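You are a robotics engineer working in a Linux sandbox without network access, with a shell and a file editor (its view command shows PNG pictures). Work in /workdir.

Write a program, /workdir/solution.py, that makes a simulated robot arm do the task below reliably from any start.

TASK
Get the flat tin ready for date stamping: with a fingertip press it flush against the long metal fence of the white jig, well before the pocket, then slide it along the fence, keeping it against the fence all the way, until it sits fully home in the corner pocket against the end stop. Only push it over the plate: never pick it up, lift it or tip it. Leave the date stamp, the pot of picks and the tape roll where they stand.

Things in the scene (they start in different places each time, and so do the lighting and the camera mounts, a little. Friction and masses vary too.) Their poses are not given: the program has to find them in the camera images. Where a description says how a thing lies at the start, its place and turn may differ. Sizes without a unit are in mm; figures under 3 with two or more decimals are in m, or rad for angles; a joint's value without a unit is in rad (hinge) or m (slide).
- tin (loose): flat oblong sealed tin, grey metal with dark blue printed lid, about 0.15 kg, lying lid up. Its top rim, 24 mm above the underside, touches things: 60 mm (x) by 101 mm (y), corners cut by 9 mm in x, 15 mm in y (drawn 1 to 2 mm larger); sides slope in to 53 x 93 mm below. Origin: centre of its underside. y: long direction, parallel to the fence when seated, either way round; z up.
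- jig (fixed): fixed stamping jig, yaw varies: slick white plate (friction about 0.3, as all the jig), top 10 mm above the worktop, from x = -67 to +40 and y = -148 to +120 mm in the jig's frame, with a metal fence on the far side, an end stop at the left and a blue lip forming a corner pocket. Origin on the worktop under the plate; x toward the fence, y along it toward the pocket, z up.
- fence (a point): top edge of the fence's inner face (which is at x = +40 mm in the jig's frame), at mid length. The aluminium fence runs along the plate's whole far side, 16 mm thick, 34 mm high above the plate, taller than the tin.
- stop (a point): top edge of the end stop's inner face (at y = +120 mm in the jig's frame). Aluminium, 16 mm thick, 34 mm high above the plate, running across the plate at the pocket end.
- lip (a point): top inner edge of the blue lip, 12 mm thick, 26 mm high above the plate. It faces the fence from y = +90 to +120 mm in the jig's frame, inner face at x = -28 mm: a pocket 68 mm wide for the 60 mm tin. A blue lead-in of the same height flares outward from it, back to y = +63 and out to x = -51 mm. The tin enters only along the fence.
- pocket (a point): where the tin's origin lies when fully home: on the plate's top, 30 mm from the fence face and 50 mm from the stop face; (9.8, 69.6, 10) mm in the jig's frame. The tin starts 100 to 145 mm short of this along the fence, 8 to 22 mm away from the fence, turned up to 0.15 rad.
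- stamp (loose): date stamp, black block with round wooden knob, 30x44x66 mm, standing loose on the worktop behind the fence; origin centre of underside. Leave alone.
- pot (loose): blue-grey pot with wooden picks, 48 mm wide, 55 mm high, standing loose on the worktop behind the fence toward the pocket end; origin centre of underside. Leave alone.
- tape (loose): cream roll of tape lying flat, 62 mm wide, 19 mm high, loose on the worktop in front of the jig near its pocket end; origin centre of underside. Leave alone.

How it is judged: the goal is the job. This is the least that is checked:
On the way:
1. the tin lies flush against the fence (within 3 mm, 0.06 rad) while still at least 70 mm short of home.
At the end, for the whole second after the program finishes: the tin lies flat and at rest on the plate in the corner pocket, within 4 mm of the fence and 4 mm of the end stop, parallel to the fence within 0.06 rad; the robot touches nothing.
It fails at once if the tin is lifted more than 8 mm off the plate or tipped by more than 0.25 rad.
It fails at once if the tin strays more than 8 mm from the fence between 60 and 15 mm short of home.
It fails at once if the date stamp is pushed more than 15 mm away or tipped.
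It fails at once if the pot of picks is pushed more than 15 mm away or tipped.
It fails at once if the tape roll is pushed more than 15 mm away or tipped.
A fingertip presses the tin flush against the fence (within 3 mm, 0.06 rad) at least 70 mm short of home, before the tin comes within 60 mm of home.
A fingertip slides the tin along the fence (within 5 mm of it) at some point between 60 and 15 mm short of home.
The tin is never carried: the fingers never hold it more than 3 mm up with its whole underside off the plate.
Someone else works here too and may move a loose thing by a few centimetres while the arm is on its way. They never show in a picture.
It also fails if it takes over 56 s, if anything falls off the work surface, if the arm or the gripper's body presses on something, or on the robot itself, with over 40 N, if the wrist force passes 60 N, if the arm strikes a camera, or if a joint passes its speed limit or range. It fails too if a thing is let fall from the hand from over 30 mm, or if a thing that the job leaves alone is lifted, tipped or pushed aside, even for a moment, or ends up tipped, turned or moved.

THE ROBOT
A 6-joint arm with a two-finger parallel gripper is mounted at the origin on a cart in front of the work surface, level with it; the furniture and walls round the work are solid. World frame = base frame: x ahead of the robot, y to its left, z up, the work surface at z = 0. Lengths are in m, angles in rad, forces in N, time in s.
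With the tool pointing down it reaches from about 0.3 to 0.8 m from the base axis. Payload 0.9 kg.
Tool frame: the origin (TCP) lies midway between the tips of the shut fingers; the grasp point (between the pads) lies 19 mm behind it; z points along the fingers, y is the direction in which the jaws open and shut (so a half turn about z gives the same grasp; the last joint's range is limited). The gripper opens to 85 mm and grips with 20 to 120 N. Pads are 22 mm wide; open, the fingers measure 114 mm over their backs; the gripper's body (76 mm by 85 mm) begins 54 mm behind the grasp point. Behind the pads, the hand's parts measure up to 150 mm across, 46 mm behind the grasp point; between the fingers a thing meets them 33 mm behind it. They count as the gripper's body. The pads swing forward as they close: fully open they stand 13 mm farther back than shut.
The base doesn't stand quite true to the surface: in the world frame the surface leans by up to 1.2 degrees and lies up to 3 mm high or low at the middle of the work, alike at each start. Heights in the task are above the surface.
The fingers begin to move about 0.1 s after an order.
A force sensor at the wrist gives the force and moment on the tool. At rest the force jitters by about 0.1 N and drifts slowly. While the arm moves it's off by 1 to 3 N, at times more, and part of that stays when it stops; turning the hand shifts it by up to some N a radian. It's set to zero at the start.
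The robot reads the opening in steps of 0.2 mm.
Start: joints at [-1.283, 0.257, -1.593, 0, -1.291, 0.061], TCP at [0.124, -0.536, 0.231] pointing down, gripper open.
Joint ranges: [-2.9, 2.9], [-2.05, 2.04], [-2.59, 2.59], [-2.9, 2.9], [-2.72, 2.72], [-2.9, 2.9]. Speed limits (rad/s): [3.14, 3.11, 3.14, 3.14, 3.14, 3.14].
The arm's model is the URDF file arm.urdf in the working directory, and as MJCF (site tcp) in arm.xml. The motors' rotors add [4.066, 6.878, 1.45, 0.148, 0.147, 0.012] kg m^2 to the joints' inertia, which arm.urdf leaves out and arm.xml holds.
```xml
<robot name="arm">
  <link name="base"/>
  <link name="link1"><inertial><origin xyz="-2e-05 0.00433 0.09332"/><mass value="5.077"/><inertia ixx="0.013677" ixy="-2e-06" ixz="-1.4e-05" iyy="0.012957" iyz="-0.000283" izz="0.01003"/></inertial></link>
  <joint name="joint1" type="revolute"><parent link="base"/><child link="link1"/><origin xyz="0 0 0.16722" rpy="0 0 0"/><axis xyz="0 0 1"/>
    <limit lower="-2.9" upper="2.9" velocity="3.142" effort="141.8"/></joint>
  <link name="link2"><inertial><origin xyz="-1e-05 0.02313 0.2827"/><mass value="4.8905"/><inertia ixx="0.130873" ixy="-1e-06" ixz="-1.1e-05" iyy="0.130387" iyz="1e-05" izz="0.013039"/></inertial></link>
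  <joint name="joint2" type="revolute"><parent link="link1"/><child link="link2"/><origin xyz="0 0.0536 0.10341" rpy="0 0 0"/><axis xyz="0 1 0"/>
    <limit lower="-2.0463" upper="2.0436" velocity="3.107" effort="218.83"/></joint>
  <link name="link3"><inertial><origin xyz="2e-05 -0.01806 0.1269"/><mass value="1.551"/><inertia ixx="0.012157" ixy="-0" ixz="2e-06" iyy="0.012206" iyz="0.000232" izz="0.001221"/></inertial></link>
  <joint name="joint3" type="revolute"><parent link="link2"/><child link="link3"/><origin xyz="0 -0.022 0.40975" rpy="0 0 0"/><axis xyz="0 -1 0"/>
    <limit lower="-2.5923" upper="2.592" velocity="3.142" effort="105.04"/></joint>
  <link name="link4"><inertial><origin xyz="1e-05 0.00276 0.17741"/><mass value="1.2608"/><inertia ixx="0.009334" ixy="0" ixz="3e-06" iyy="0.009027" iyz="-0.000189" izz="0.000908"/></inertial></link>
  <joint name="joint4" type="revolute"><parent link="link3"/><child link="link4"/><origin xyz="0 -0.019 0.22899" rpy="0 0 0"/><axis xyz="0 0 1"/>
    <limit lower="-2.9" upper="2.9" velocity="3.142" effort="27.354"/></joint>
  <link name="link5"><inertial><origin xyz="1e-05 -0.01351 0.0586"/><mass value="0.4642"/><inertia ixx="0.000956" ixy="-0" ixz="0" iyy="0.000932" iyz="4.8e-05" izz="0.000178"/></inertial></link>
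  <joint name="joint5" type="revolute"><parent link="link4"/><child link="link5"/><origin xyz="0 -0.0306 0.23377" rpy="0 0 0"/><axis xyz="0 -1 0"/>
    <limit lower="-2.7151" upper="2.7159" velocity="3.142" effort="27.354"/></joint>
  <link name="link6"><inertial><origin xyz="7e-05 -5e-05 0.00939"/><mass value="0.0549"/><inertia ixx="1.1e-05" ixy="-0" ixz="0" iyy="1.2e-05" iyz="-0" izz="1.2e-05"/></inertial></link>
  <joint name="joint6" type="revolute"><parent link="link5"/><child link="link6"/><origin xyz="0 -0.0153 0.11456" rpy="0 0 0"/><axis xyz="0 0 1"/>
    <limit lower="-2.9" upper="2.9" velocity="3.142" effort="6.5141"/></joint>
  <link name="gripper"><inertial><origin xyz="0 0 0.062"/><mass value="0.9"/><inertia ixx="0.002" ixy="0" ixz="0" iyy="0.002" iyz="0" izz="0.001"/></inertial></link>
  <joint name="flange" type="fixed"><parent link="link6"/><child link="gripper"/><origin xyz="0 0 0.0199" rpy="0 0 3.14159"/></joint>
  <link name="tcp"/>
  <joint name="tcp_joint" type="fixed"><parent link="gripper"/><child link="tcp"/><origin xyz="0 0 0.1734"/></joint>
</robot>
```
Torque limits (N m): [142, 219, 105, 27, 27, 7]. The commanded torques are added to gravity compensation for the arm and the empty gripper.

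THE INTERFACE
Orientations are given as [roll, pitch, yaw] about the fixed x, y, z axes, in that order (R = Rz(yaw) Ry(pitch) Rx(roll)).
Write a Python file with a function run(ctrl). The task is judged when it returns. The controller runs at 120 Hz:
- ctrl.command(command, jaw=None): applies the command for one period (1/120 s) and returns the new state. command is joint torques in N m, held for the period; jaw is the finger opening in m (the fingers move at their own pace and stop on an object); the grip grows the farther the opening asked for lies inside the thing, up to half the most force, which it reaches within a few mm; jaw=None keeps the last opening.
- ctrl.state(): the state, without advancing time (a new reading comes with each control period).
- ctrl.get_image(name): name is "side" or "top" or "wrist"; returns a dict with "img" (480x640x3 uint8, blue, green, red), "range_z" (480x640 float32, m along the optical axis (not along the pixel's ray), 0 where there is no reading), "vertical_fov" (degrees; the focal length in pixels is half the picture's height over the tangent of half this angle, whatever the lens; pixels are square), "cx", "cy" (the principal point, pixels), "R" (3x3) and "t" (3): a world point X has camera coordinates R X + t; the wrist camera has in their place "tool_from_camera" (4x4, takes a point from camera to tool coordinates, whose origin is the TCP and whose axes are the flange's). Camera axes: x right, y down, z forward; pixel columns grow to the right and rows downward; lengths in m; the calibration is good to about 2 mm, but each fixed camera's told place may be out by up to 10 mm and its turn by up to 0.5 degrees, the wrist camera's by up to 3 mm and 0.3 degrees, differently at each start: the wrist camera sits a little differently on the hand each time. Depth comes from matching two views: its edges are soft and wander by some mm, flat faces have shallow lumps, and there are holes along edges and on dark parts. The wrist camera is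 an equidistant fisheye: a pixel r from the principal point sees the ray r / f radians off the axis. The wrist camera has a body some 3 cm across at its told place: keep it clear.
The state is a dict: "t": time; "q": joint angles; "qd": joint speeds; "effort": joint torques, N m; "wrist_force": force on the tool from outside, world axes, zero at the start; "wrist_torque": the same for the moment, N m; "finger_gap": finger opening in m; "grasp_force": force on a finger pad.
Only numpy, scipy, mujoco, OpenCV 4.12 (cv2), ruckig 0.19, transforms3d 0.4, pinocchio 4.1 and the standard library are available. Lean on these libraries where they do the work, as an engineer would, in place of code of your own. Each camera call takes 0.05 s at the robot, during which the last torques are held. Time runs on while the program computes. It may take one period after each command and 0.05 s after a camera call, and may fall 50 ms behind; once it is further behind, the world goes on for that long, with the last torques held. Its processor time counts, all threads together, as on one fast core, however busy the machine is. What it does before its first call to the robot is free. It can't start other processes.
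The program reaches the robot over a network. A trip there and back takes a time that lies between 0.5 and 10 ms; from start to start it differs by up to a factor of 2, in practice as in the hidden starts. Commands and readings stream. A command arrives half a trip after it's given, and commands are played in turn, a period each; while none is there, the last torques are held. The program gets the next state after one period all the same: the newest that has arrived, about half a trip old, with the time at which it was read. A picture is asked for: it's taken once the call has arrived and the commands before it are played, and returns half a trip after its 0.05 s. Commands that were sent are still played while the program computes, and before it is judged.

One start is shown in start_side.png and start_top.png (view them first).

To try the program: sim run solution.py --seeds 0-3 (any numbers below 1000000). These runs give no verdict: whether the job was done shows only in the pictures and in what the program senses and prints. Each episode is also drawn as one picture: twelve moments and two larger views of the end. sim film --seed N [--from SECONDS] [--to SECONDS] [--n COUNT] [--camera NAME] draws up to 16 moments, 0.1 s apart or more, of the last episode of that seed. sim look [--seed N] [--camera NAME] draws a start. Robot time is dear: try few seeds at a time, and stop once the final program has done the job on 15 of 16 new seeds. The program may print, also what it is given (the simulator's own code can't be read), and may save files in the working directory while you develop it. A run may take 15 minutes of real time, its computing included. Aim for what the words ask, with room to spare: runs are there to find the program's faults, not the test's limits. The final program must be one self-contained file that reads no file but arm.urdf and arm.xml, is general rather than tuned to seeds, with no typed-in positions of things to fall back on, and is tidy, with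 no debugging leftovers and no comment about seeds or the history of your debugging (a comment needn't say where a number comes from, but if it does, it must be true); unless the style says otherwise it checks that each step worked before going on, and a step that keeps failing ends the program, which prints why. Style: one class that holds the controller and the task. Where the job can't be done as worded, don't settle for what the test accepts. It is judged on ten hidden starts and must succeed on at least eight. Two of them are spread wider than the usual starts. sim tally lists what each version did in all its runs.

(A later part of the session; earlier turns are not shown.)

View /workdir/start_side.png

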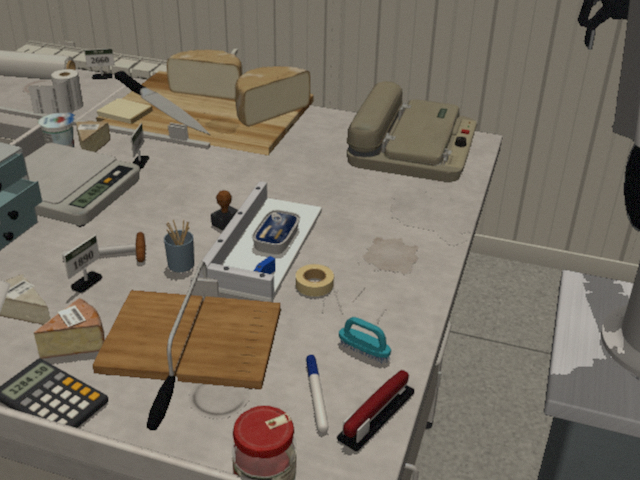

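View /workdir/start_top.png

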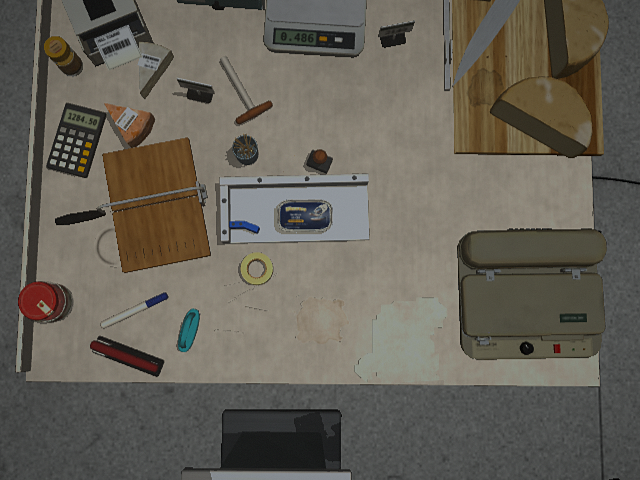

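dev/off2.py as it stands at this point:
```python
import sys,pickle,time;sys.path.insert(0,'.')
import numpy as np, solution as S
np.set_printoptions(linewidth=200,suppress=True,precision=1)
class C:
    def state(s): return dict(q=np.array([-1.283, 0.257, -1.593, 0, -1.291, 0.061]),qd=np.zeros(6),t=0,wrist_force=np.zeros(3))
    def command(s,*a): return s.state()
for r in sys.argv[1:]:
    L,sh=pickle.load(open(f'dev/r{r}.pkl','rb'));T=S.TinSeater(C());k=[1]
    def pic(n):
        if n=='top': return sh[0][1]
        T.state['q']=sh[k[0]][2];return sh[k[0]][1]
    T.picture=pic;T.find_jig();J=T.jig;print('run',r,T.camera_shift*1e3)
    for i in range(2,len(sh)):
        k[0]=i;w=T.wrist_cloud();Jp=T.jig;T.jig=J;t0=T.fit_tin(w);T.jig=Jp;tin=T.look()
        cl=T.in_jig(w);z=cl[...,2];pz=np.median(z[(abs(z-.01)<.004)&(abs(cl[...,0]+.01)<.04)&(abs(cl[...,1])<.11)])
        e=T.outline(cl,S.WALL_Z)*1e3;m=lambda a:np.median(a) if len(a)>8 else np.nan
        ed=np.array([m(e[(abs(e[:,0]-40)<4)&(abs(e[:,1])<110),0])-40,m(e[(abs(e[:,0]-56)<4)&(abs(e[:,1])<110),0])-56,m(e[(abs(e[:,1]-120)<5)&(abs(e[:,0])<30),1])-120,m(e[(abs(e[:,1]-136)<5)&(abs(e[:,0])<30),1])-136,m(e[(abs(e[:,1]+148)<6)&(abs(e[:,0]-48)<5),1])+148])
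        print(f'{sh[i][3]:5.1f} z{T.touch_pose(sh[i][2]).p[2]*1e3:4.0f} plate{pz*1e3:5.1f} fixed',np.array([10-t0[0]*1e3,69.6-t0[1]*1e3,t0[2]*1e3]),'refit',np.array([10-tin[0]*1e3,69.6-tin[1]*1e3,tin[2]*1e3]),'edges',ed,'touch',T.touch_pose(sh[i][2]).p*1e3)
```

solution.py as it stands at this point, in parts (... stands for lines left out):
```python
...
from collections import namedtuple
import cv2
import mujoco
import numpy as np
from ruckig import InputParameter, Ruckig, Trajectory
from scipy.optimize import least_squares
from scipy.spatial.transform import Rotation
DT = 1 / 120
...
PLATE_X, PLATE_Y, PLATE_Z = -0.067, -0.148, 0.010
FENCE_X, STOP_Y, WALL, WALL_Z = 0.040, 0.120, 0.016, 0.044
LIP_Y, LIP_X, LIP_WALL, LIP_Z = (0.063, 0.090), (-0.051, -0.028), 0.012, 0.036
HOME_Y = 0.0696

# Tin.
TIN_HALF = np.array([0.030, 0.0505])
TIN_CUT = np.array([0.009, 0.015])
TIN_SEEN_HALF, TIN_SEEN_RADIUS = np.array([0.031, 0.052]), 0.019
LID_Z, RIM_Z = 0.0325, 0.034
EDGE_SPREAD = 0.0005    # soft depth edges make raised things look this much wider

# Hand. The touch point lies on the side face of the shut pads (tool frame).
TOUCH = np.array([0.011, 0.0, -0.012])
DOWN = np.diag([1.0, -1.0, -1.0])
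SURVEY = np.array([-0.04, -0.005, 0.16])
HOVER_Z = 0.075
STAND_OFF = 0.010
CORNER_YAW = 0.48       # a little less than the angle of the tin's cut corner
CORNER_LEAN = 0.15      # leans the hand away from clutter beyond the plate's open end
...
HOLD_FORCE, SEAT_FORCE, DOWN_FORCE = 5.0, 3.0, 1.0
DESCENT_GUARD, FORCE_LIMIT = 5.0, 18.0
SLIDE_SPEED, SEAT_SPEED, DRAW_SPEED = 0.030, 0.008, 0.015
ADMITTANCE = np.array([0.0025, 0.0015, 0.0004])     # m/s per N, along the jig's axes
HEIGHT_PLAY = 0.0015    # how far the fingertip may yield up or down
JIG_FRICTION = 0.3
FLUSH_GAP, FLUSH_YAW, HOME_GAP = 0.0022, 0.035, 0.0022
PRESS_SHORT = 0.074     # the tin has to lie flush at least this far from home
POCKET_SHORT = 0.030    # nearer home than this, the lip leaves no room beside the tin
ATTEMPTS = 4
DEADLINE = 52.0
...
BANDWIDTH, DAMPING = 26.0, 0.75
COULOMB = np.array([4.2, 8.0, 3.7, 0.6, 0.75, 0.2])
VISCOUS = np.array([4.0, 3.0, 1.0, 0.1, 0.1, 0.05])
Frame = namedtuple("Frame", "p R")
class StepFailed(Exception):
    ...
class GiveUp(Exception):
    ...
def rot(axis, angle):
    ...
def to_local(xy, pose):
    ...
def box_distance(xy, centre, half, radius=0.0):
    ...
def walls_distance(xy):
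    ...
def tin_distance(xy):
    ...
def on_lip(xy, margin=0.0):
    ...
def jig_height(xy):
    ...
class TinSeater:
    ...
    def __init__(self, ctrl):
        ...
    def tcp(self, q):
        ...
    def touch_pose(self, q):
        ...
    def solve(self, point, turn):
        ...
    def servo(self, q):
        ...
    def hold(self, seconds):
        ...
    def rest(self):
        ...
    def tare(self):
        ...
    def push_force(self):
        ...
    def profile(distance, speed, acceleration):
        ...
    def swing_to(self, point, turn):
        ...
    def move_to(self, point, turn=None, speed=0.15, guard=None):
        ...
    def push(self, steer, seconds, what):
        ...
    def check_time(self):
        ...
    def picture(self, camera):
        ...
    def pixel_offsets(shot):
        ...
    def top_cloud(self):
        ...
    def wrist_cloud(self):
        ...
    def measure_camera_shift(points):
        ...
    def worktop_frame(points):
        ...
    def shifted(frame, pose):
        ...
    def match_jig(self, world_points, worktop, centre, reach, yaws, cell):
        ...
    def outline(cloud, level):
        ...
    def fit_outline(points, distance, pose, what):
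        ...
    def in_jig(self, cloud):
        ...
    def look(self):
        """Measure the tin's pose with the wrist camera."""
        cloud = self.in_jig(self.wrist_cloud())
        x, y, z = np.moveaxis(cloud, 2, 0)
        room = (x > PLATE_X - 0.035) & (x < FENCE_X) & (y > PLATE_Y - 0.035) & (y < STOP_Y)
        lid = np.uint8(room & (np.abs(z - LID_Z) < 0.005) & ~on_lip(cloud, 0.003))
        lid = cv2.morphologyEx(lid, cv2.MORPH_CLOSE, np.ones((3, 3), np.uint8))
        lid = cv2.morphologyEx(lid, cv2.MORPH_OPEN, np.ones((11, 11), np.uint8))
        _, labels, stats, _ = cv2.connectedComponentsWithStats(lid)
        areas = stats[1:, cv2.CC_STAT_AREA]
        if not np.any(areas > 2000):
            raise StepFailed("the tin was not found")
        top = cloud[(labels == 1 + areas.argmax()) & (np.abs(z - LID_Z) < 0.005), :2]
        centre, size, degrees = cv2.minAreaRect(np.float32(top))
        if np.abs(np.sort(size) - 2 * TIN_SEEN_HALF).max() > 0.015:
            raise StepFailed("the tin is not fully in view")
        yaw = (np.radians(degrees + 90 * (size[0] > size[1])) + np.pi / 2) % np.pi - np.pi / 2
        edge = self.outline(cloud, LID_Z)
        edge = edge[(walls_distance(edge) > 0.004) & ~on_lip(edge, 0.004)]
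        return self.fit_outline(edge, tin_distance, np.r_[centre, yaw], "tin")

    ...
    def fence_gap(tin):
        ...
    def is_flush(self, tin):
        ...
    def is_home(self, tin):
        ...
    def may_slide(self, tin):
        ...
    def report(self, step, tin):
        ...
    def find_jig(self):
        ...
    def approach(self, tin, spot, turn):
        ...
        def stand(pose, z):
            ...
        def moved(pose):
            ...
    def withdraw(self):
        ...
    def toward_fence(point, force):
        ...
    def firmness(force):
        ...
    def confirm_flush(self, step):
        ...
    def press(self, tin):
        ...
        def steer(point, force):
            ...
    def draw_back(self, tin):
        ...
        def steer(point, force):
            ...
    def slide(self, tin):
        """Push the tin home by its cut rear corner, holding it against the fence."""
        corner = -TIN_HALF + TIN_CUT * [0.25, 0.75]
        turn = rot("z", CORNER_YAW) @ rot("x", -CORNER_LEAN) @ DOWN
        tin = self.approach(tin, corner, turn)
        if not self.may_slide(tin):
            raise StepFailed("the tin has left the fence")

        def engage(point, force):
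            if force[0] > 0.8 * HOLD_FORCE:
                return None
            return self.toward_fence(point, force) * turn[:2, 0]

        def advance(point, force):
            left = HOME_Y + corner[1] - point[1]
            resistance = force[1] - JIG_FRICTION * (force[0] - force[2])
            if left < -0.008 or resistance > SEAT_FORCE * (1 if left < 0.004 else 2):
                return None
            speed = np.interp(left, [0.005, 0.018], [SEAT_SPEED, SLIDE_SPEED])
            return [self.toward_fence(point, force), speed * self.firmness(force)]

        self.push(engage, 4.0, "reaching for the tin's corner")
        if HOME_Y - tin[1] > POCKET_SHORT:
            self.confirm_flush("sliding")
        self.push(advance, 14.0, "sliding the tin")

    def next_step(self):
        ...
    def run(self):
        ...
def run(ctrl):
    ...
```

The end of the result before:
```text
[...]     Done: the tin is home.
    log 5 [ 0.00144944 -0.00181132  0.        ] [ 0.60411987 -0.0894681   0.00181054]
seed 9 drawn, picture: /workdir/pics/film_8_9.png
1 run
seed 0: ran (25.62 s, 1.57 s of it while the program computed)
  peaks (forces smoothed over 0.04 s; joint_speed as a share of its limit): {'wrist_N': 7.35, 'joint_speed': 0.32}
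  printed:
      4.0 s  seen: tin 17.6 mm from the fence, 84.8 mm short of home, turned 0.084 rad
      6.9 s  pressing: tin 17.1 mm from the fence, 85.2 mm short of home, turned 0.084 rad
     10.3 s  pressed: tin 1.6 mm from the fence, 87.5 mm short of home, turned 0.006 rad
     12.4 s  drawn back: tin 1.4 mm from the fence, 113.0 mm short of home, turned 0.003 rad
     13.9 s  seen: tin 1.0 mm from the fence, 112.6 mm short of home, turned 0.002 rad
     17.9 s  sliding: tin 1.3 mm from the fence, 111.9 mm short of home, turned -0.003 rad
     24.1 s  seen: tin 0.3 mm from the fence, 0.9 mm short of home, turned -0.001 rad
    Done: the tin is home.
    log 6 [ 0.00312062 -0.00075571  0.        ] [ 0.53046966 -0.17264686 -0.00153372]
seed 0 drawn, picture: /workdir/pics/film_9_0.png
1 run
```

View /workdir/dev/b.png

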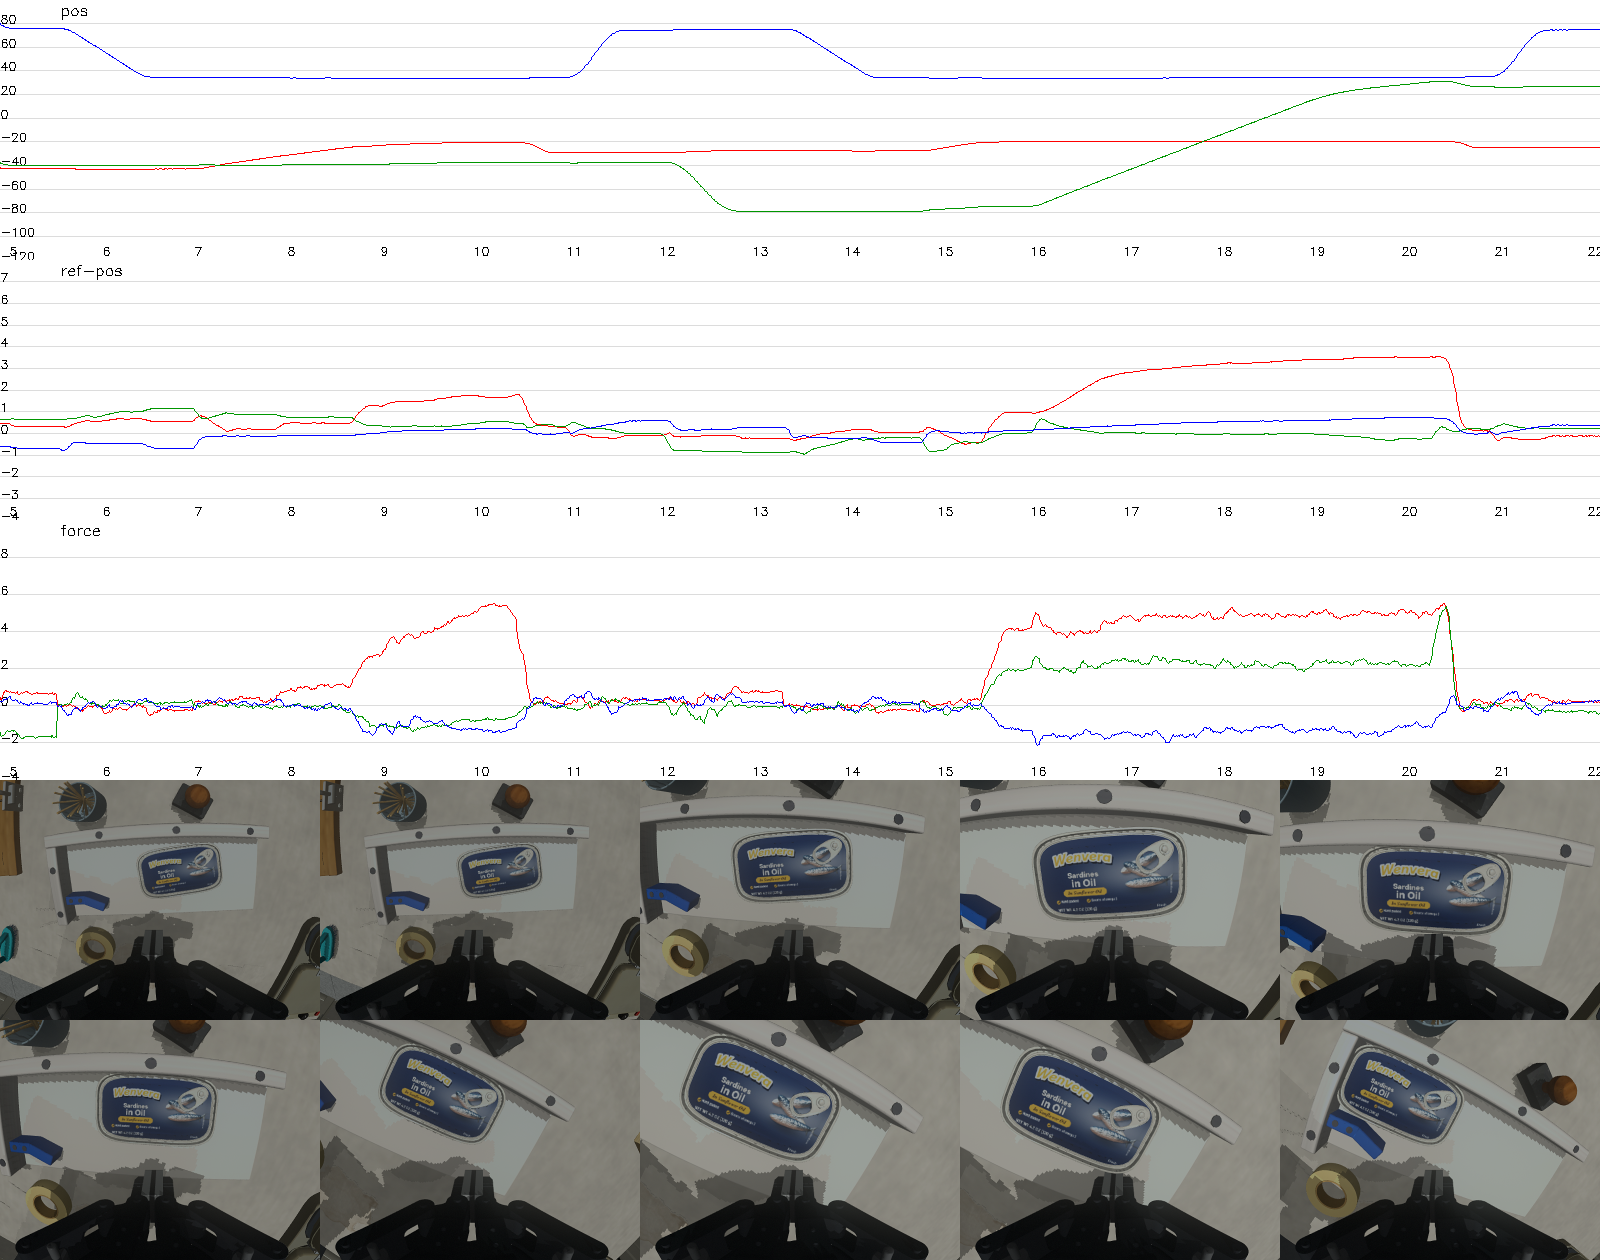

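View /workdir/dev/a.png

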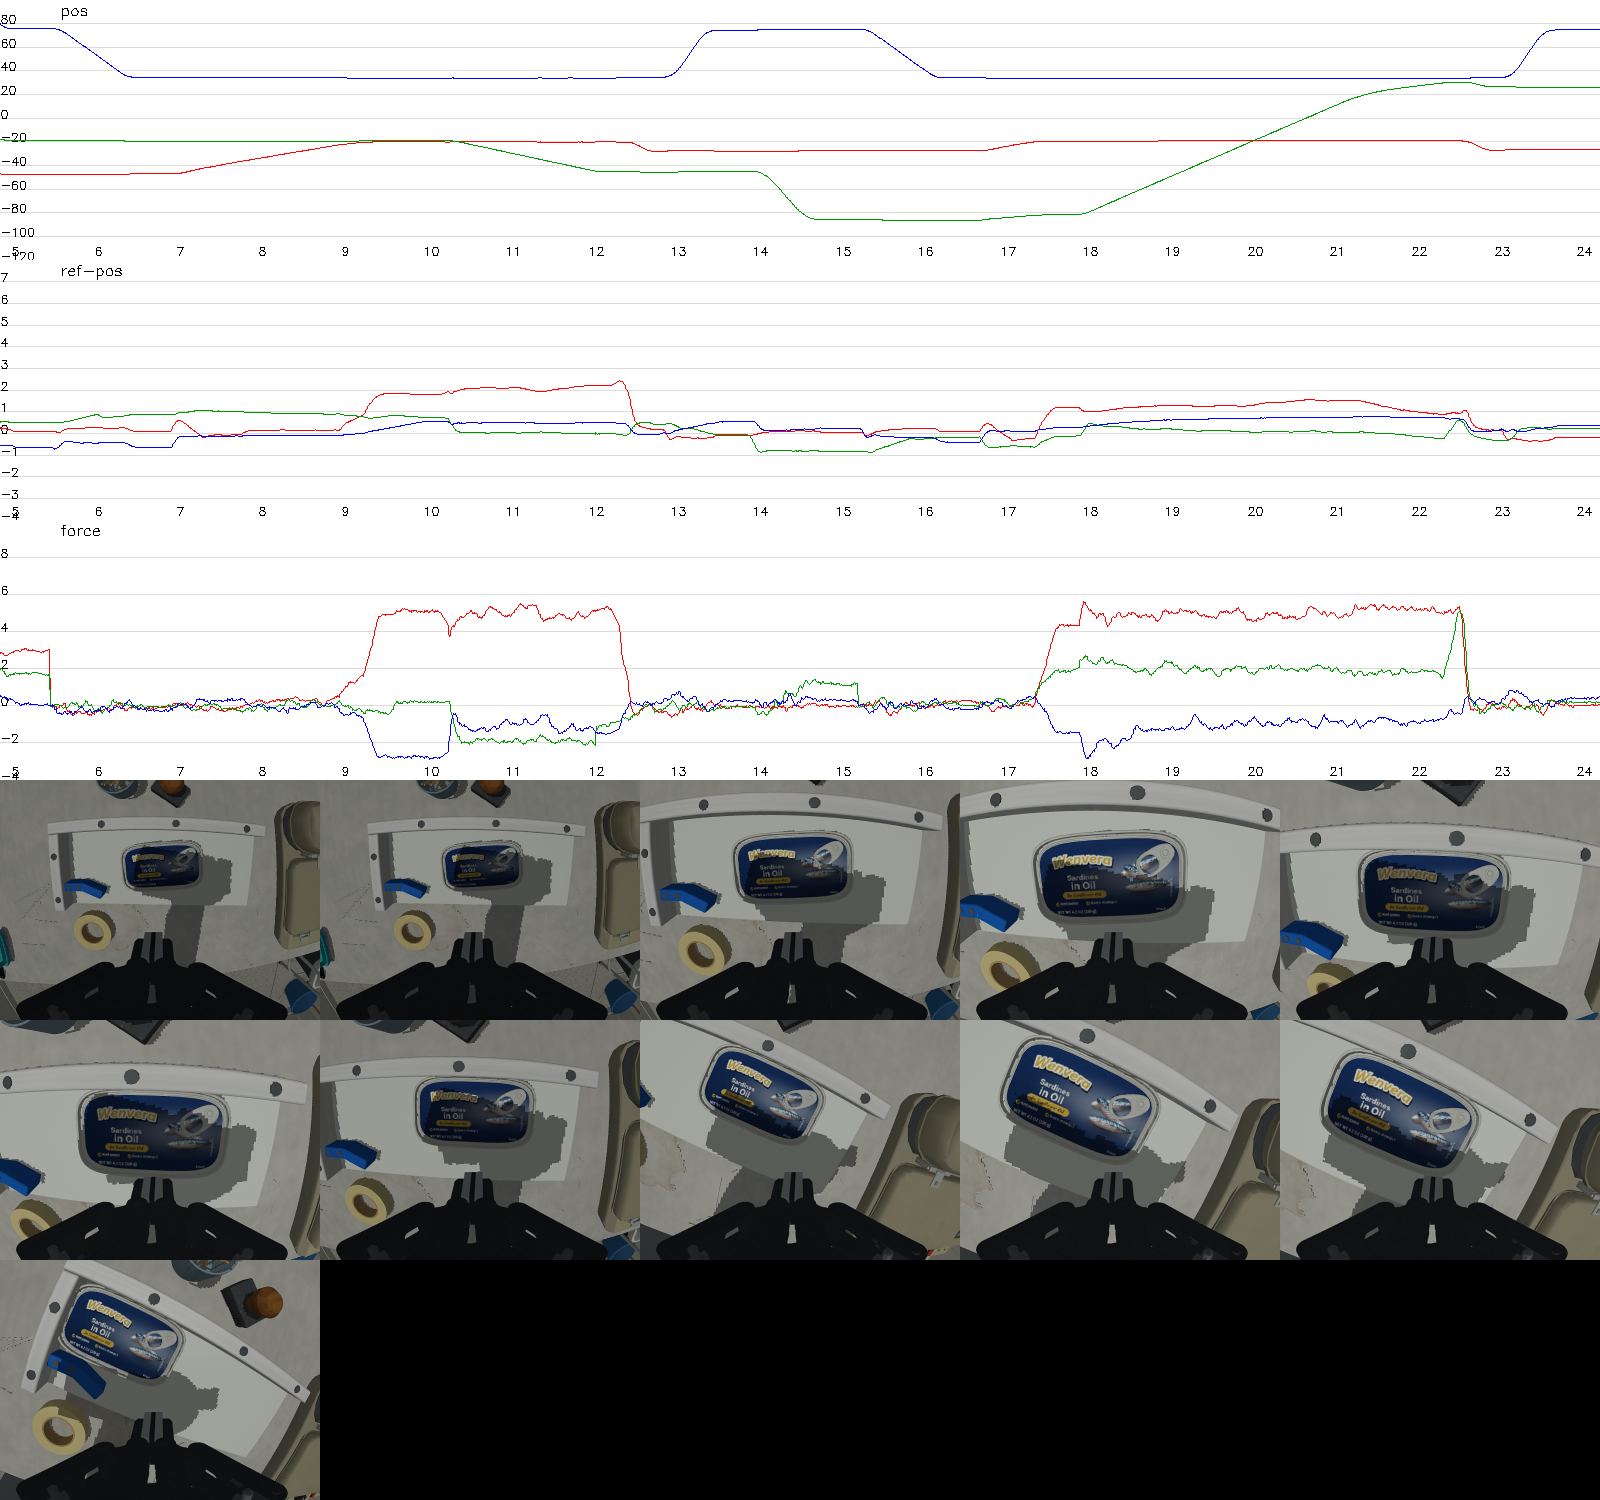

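```bash
cd /workdir; python3 - <<'E'
s=open('solution.py').read()
def rep(a,b):
    global s
    assert s.count(a)==1,a
    s=s.replace(a,b)
rep("np.array([0.031, 0.052])","np.array([0.0305, 0.052])")
rep("TOUCH = np.array([0.011, 0.0, -0.012])","TOUCH = np.array([0.011, 0.0, -0.011])")
rep('''        room = (x > PLATE_X - 0.035) & (x < FENCE_X) & (y > PLATE_Y - 0.035) & (y < STOP_Y)
''','''        room = (x > PLATE_X - 0.035) & (x < FENCE_X - 0.002) & (y > PLATE_Y - 0.035) & (y < STOP_Y - 0.003)
''')
rep("cv2.MORPH_CLOSE, np.ones((3, 3), np.uint8))","cv2.MORPH_CLOSE, np.ones((9, 9), np.uint8))     # the dark lid has holes")
rep("(np.abs(z - LID_Z) < 0.005), :2]","(np.abs(z - LID_Z) < 0.005) & room, :2]")
open('solution.py','w').write(s)
E
cat > dev/off3.py <<'E'
import sys,pickle,cv2;sys.path.insert(0,'.')
import numpy as np, solution as S
np.set_printoptions(linewidth=220,suppress=True,precision=1)
class C:
    def state(s): return dict(q=np.array([-1.283, 0.257, -1.593, 0, -1.291, 0.061]),qd=np.zeros(6),t=0,wrist_force=np.zeros(3))
    def command(s,*a): return s.state()
rng=np.random.default_rng(0)
for r in sys.argv[1:]:
    L,sh=pickle.load(open(f'dev/r{r}.pkl','rb'));T=S.TinSeater(C());k=[1,0]
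    def pic(n):
        if n=='top': return sh[0][1]
        T.state['q']=sh[k[0]][2];c=dict(sh[k[0]][1]);z=c['range_z'].copy()
        if k[1]:
            N=cv2.GaussianBlur(rng.normal(size=z.shape),(0,0),2.);z[(N>np.quantile(N,1-k[1]))&(c['img'].mean(2)<70)]=0
        c['range_z']=z;return c
    T.picture=pic;T.find_jig();o=[]
    for i in range(2,len(sh)):
        k[:]=i,0;a=T.look();k[1]=.45
        try: d=abs(T.look()-a).max()*1e3
        except S.StepFailed as e: d=np.nan
        o.append([10-a[0]*1e3,69.6-a[1]*1e3,a[2]*1e3,d])
    print(r);print(np.array(o).T)
E
OMP_NUM_THREADS=1 python3 dev/off3.py 0 1 2 3 4
cat solution.py dev/tail.py > dev/logged.py
(cat dev/logged.py; cat <<'E'
_push=Logged.push; n=[0]
def push(s,steer,sec,what):
    def st(p,f):
        if what=="sliding the tin" and n[0]==0 and p[1]>.020: n[0]=1; raise StepFailed("injected")
        return steer(p,f)
    _push(s,st,sec,what)
Logged.push=push
_run=Logged.run
def r2(s):
    _run(s); s.move_to(SURVEY,DOWN); s.report("survey",s.look())
Logged.run=r2
E
) > dev/inj.py; sim run dev/inj.py --seeds 6
```

```text
0
[[ 18.4  18.4  18.2   2.3   1.7   1.6   1.7   2.1   1.1]
 [127.7 126.3 126.6 126.1 125.3 125.1 125.  124.4   1.1]
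 [-30.3 -30.5 -34.8  -1.6 -12.5 -14.4 -13.7  -5.8  -0.1]
 [  0.    1.7   0.    0.6   2.3   0.    0.1   0.3   4.5]]
1
[[  22.1   21.8   21.5    2.2    1.3    0.7    1.2    1.7    1.1]
 [ 129.2  128.3  128.3  124.2  124.2  124.   123.7  123.6    1.4]
 [-138.  -138.  -137.    -2.7   -2.5   -7.9   -9.2    1.3    5.4]
 [   0.5    1.4    0.2    4.2    1.6    6.4    2.8    1.3    0.8]]
2
[[17.5 17.1 16.9  1.8  1.3  1.1  1.5  1.8  1. ]
 [84.9 85.  85.1 87.7 87.4 86.9 87.  86.3  0.9]
 [85.1 91.1 85.5  4.2  1.6 -5.8  3.4 -6.3  1.5]
 [ 2.   0.6  0.   0.7  5.8  0.4  2.6  1.7  5.5]]
3
[[ 16.8  16.5  16.4   0.3   0.1  -0.    0.3   0.3  -0.1]
 [127.2 126.3 126.2 129.9 130.3 130.4 130.1 129.8  -0.7]
 [159.  147.7 150.2   5.9  13.9   4.4   7.8   0.3   0.2]
 [  1.3   0.9   0.4   3.1   0.2   2.5   0.6   0.2   3.8]]
4
[[ 12.7  12.7  12.8   2.9   1.7   2.5   2.7   2.    1.5   1.4   1.7   1.9   1.1]
 [104.7 104.1 104.  105.2 106.1 105.3 105.2 105.2 105.5 105.  105.1 104.8  -0.1]
 [128.4 127.3 125.   42.4  47.8  49.   39.4   7.3   5.   -1.9   1.   -1.7   5.7]
 [  0.1   0.    0.    0.7   0.2   0.1   0.3   0.4   0.6   0.1   0.1   0.5   3.5]]
seed 6: ran (31.95 s, 1.69 s of it while the program computed)
  peaks (forces smoothed over 0.04 s; joint_speed as a share of its limit): {'wrist_N': 7.1, 'joint_speed': 0.32}
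  printed:
      3.9 s  seen: tin 19.5 mm from the fence, 107.7 mm short of home, turned -0.233 rad
      6.8 s  pressing: tin 19.1 mm from the fence, 107.3 mm short of home, turned -0.230 rad
     10.6 s  pressed: tin 2.1 mm from the fence, 100.7 mm short of home, turned 0.005 rad
     12.1 s  seen: tin 1.5 mm from the fence, 100.6 mm short of home, turned -0.003 rad
     16.4 s  sliding: tin 1.8 mm from the fence, 99.6 mm short of home, turned -0.001 rad
     19.5 s  step failed: injected
     22.1 s  seen: tin 1.0 mm from the fence, 9.7 mm short of home, turned 0.019 rad
     28.8 s  seen: tin 0.9 mm from the fence, 1.0 mm short of home, turned 0.002 rad
    Done: the tin is home.
     30.5 s  survey: tin 0.6 mm from the fence, -1.0 mm short of home, turned -0.002 rad
    log 7 [ 0.00159448 -0.00059709  0.        ] [ 5.57667105e-01 -1.73273596e-01 -3.47339848e-04]
seed 6 drawn, picture: /workdir/pics/film_10_6.png
1 run
```

```bash
cd /workdir; sed -i 's/np.array(\[0.0305, 0.052\])/np.array([0.0315, 0.052])/' solution.py; OMP_NUM_THREADS=1 python3 dev/off3.py 0 1 3 7 | grep -A1 '^[0-9]'; sed -n 1,62p solution.py; sed -n '/def in_jig/,$p' solution.py
```

```text
0
[[ 18.6  18.6  18.5   1.3   0.8   0.7   0.8   1.1   0.2]
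--
1
[[  22.3   21.9   21.8    1.1    0.5   -0.2    0.2    0.6    0.2]
--
3
[[ 16.8  16.7  16.6  -0.5  -0.7  -0.9  -0.6  -0.6  -1.1]
--
7
[[  19.6   19.4   19.4    1.1    0.6    0.2    0.4    0.8    0.2    0.8    0.9   -0.    -0.3]
"""Seat the tin in the stamping jig: press it to the fence, then slide it home.

The top camera finds the jig; the wrist camera's depth gives the exact poses of
jig and tin. The side of the shut fingertips presses the middle of the tin's
long side until the tin lies flush. It then moves to the tin's cut rear corner,
where one contact both drives the tin along the fence and holds it against it.

Units are m, rad, N and s. Unless marked otherwise, positions are in the jig's
frame, and a planar pose is (x, y, yaw).
"""
from collections import namedtuple

import cv2
import mujoco
import numpy as np
from ruckig import InputParameter, Ruckig, Trajectory
from scipy.optimize import least_squares
from scipy.spatial.transform import Rotation

DT = 1 / 120

# Jig; heights are above the worktop.
PLATE_X, PLATE_Y, PLATE_Z = -0.067, -0.148, 0.010
FENCE_X, STOP_Y, WALL, WALL_Z = 0.040, 0.120, 0.016, 0.044
LIP_Y, LIP_X, LIP_WALL, LIP_Z = (0.063, 0.090), (-0.051, -0.028), 0.012, 0.036
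HOME_Y = 0.0696

# Tin.
TIN_HALF = np.array([0.030, 0.0505])
TIN_CUT = np.array([0.009, 0.015])
TIN_SEEN_HALF, TIN_SEEN_RADIUS = np.array([0.0315, 0.052]), 0.019
LID_Z, RIM_Z = 0.0325, 0.034
EDGE_SPREAD = 0.0005    # soft depth edges make raised things look this much wider

# Hand. The touch point lies on the side face of the shut pads (tool frame).
TOUCH = np.array([0.011, 0.0, -0.011])
DOWN = np.diag([1.0, -1.0, -1.0])
SURVEY = np.array([-0.04, -0.005, 0.16])
HOVER_Z = 0.075
STAND_OFF = 0.010
CORNER_YAW = 0.48       # a little less than the angle of the tin's cut corner
CORNER_LEAN = 0.15      # leans the hand away from clutter beyond the plate's open end

# Pushing.
HOLD_FORCE, SEAT_FORCE, DOWN_FORCE = 5.0, 3.0, 1.0
DESCENT_GUARD, FORCE_LIMIT = 5.0, 18.0
SLIDE_SPEED, SEAT_SPEED, DRAW_SPEED = 0.030, 0.008, 0.015
ADMITTANCE = np.array([0.0025, 0.0015, 0.0004])     # m/s per N, along the jig's axes
HEIGHT_PLAY = 0.0015    # how far the fingertip may yield up or down
JIG_FRICTION = 0.3
FLUSH_GAP, FLUSH_YAW, HOME_GAP = 0.0022, 0.035, 0.0022
PRESS_SHORT = 0.074     # the tin has to lie flush at least this far from home
POCKET_SHORT = 0.030    # nearer home than this, the lip leaves no room beside the tin
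ATTEMPTS = 4
DEADLINE = 52.0

# Joint servo.
BANDWIDTH, DAMPING = 26.0, 0.75
COULOMB = np.array([4.2, 8.0, 3.7, 0.6, 0.75, 0.2])
VISCOUS = np.array([4.0, 3.0, 1.0, 0.1, 0.1, 0.05])

Frame = namedtuple("Frame", "p R")
    def in_jig(self, cloud):
        return (cloud - self.jig.p) @ self.jig.R

    def look(self):
        """Measure the tin's pose with the wrist camera."""
        cloud = self.in_jig(self.wrist_cloud())
        x, y, z = np.moveaxis(cloud, 2, 0)
        room = (x > PLATE_X - 0.035) & (x < FENCE_X - 0.002) & (y > PLATE_Y - 0.035) & (y < STOP_Y - 0.003)
        lid = np.uint8(room & (np.abs(z - LID_Z) < 0.005) & ~on_lip(cloud, 0.003))
        lid = cv2.morphologyEx(lid, cv2.MORPH_CLOSE, np.ones((9, 9), np.uint8))     # the dark lid has holes
        lid = cv2.morphologyEx(lid, cv2.MORPH_OPEN, np.ones((11, 11), np.uint8))
        _, labels, stats, _ = cv2.connectedComponentsWithStats(lid)
        areas = stats[1:, cv2.CC_STAT_AREA]
        if not np.any(areas > 2000):
            raise StepFailed("the tin was not found")
        top = cloud[(labels == 1 + areas.argmax()) & (np.abs(z - LID_Z) < 0.005) & room, :2]
        centre, size, degrees = cv2.minAreaRect(np.float32(top))
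        if np.abs(np.sort(size) - 2 * TIN_SEEN_HALF).max() > 0.015:
            raise StepFailed("the tin is not fully in view")
        yaw = (np.radians(degrees + 90 * (size[0] > size[1])) + np.pi / 2) % np.pi - np.pi / 2
        edge = self.outline(cloud, LID_Z)
        edge = edge[(walls_distance(edge) > 0.004) & ~on_lip(edge, 0.004)]
        return self.fit_outline(edge, tin_distance, np.r_[centre, yaw], "tin")

    # ---------------------------------------------------------------------- task

    @staticmethod
    def fence_gap(tin):
        """Distance from the middle of the tin's far side to the fence."""
        return FENCE_X - TIN_HALF[0] - tin[0]

    def is_flush(self, tin):
        return self.fence_gap(tin) < FLUSH_GAP and abs(tin[2]) < FLUSH_YAW

    def is_home(self, tin):
        return self.is_flush(tin) and HOME_Y - tin[1] < HOME_GAP

    def may_slide(self, tin):
        return self.pressed and (self.is_flush(tin) or HOME_Y - tin[1] < POCKET_SHORT)

    def report(self, step, tin):
        print(f"{self.state['t']:5.1f} s  {step}: tin {1000 * self.fence_gap(tin):.1f} mm from the fence, "
              f"{1000 * (HOME_Y - tin[1]):.1f} mm short of home, turned {tin[2]:.3f} rad")

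    def find_jig(self):
        """Find the jig from above, go over it and measure it with the wrist camera."""
        if self.jig is None:
            points = self.top_cloud()
            points = points[(points[:, 0] > 0.25) & (np.hypot(*points[:, :2].T) < 0.9) & (points[:, 2] > -0.05)]
            self.jig = self.match_jig(points, self.worktop_frame(points), np.array([0.55, 0.0]),
                                      (0.25, 0.4), np.arange(-0.9, 0.91, 0.06), 0.005)
        self.swing_to(SURVEY, DOWN)
        cloud = self.wrist_cloud()
        points = cloud[cloud[..., 2] < 0.09][::3]
        yaw = np.arctan2(self.jig.R[1, 0], self.jig.R[0, 0])
        self.jig = self.match_jig(points, self.worktop_frame(points), self.jig.p[:2],
                                  (0.04, 0.04), yaw + np.arange(-0.12, 0.121, 0.03), 0.003)
        edge = self.outline(self.in_jig(cloud), WALL_Z)
        self.jig = self.shifted(self.jig, self.fit_outline(edge, walls_distance, np.zeros(3), "jig"))

    def approach(self, tin, spot, turn):
        """Lower the fingertip to just short of a spot on the tin's rim; return the tin's pose then."""
        def stand(pose, z):
            return np.r_[pose[:2], z] + rot("z", pose[2]) @ [*spot, 0] - STAND_OFF * turn[:, 0]

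        def moved(pose):
            return np.linalg.norm(stand(pose, 0) - stand(tin, 0)) > 0.003

        for _ in range(ATTEMPTS):
            self.move_to(stand(tin, HOVER_Z), turn)
            seen = self.look()
            settled, tin = not moved(seen), seen
            if settled:
                break
        else:
            raise StepFailed("the tin keeps moving")
        self.tare()
        self.move_to(stand(tin, RIM_Z), turn, speed=0.05, guard=DESCENT_GUARD)
        seen = self.look()
        if moved(seen):
            raise StepFailed("the tin was moved")
        self.tare()
        return seen

    def withdraw(self):
        """Back the fingertip off the tin and raise it clear of the jig."""
        point, turn = self.touch_pose(self.q_ref)
        if point[2] < RIM_Z + 2 * HEIGHT_PLAY:
            point = point - STAND_OFF * turn[:, 0]
            self.move_to(point, speed=0.05)
        self.move_to(np.r_[point[:2], max(point[2], HOVER_Z)])

    @staticmethod
    def toward_fence(point, force):
        """Speed toward the fence that keeps up the holding force."""
        if point[0] > FENCE_X - 2 * TIN_HALF[0] + 0.010:
            raise StepFailed("the fingertip has lost the tin")
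        return ADMITTANCE[0] * (HOLD_FORCE - force[0])

    @staticmethod
    def firmness(force):
        """From 0 to 1: how firmly the tin is held to the fence. Scales any speed along it."""
        return np.clip(2.5 * force[0] / HOLD_FORCE - 0.5, 0, 1)

    def confirm_flush(self, step):
        tin = self.look()
        self.report(step, tin)
        if not self.is_flush(tin):
            raise StepFailed("the tin is not flush with the fence")
        return tin

    def press(self, tin):
        """Press the middle of the tin's long side until the fence pushes back."""
        tin = self.approach(tin, [-TIN_HALF[0], 0.0], rot("z", tin[2] / 2) @ DOWN)
        self.report("pressing", tin)
        held = 0.0

        def steer(point, force):
            nonlocal held
            held += DT * (force[0] > 0.8 * HOLD_FORCE)
            if held > 0.6:
                return None
            # Yielding along the fence lets the tin turn flush instead of jamming on a corner.
            return [self.toward_fence(point, force), -ADMITTANCE[1] * force[1] * self.firmness(force)]

        self.push(steer, 10.0, "pressing the tin to the fence")
        tin = self.confirm_flush("pressed")
        if not self.pressed and HOME_Y - tin[1] < PRESS_SHORT:
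            self.draw_back(tin)
        self.pressed = True

    def draw_back(self, tin):
        """Drag a pressed tin that lies too near home back along the fence."""
        goal = self.touch_pose(self.state["q"]).p[1] + (HOME_Y - tin[1]) - PRESS_SHORT - 0.008

        def steer(point, force):
            if point[1] < goal:
                return None
            return [self.toward_fence(point, force), -DRAW_SPEED * self.firmness(force)]

        self.push(steer, 8.0, "drawing the tin back")
        if HOME_Y - self.confirm_flush("drawn back")[1] < PRESS_SHORT:
            raise StepFailed("the tin is still too near home")

    def slide(self, tin):
        """Push the tin home by its cut rear corner, holding it against the fence."""
        corner = -TIN_HALF + TIN_CUT * [0.25, 0.75]
        turn = rot("z", CORNER_YAW) @ rot("x", -CORNER_LEAN) @ DOWN
        tin = self.approach(tin, corner, turn)
        if not self.may_slide(tin):
            raise StepFailed("the tin has left the fence")

        def engage(point, force):
            if force[0] > 0.8 * HOLD_FORCE:
                return None
            return self.toward_fence(point, force) * turn[:2, 0]

        def advance(point, force):
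            left = HOME_Y + corner[1] - point[1]
            resistance = force[1] - JIG_FRICTION * (force[0] - force[2])
            if left < -0.008 or resistance > SEAT_FORCE * (1 if left < 0.004 else 2):
                return None
            speed = np.interp(left, [0.005, 0.018], [SEAT_SPEED, SLIDE_SPEED])
            return [self.toward_fence(point, force), speed * self.firmness(force)]

        self.push(engage, 4.0, "reaching for the tin's corner")
        if HOME_Y - tin[1] > POCKET_SHORT:
            self.confirm_flush("sliding")
        self.push(advance, 14.0, "sliding the tin")

    def next_step(self):
        """Do what the tin's pose calls for; return whether the job is done."""
        tin = self.look()
        self.report("seen", tin)
        if self.is_home(tin):
            return True
        if self.may_slide(tin):
            self.slide(tin)
        else:
            self.press(tin)
        self.withdraw()
        return False

    def run(self):
        located, failures = False, 0
        try:
            for _ in range(3 * ATTEMPTS):
                self.check_time()
                try:
                    if not located:
                        self.find_jig()
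                        located = True
                    if self.next_step():
                        print("Done: the tin is home.")
                        break
                except StepFailed as reason:
                    print(f"{self.state['t']:5.1f} s  step failed: {reason}")
                    failures += 1
                    if failures == ATTEMPTS:
                        raise GiveUp(f"steps keep failing, last because {reason}") from None
                    if located:
                        self.withdraw()
                        self.move_to(SURVEY, DOWN)
            else:
                raise GiveUp("the tin does not stay home")
        except GiveUp as reason:
            print(f"Gave up: {reason}.")
            if located:
                self.withdraw()
        self.rest()


def run(ctrl):
    TinSeater(ctrl).run()
```

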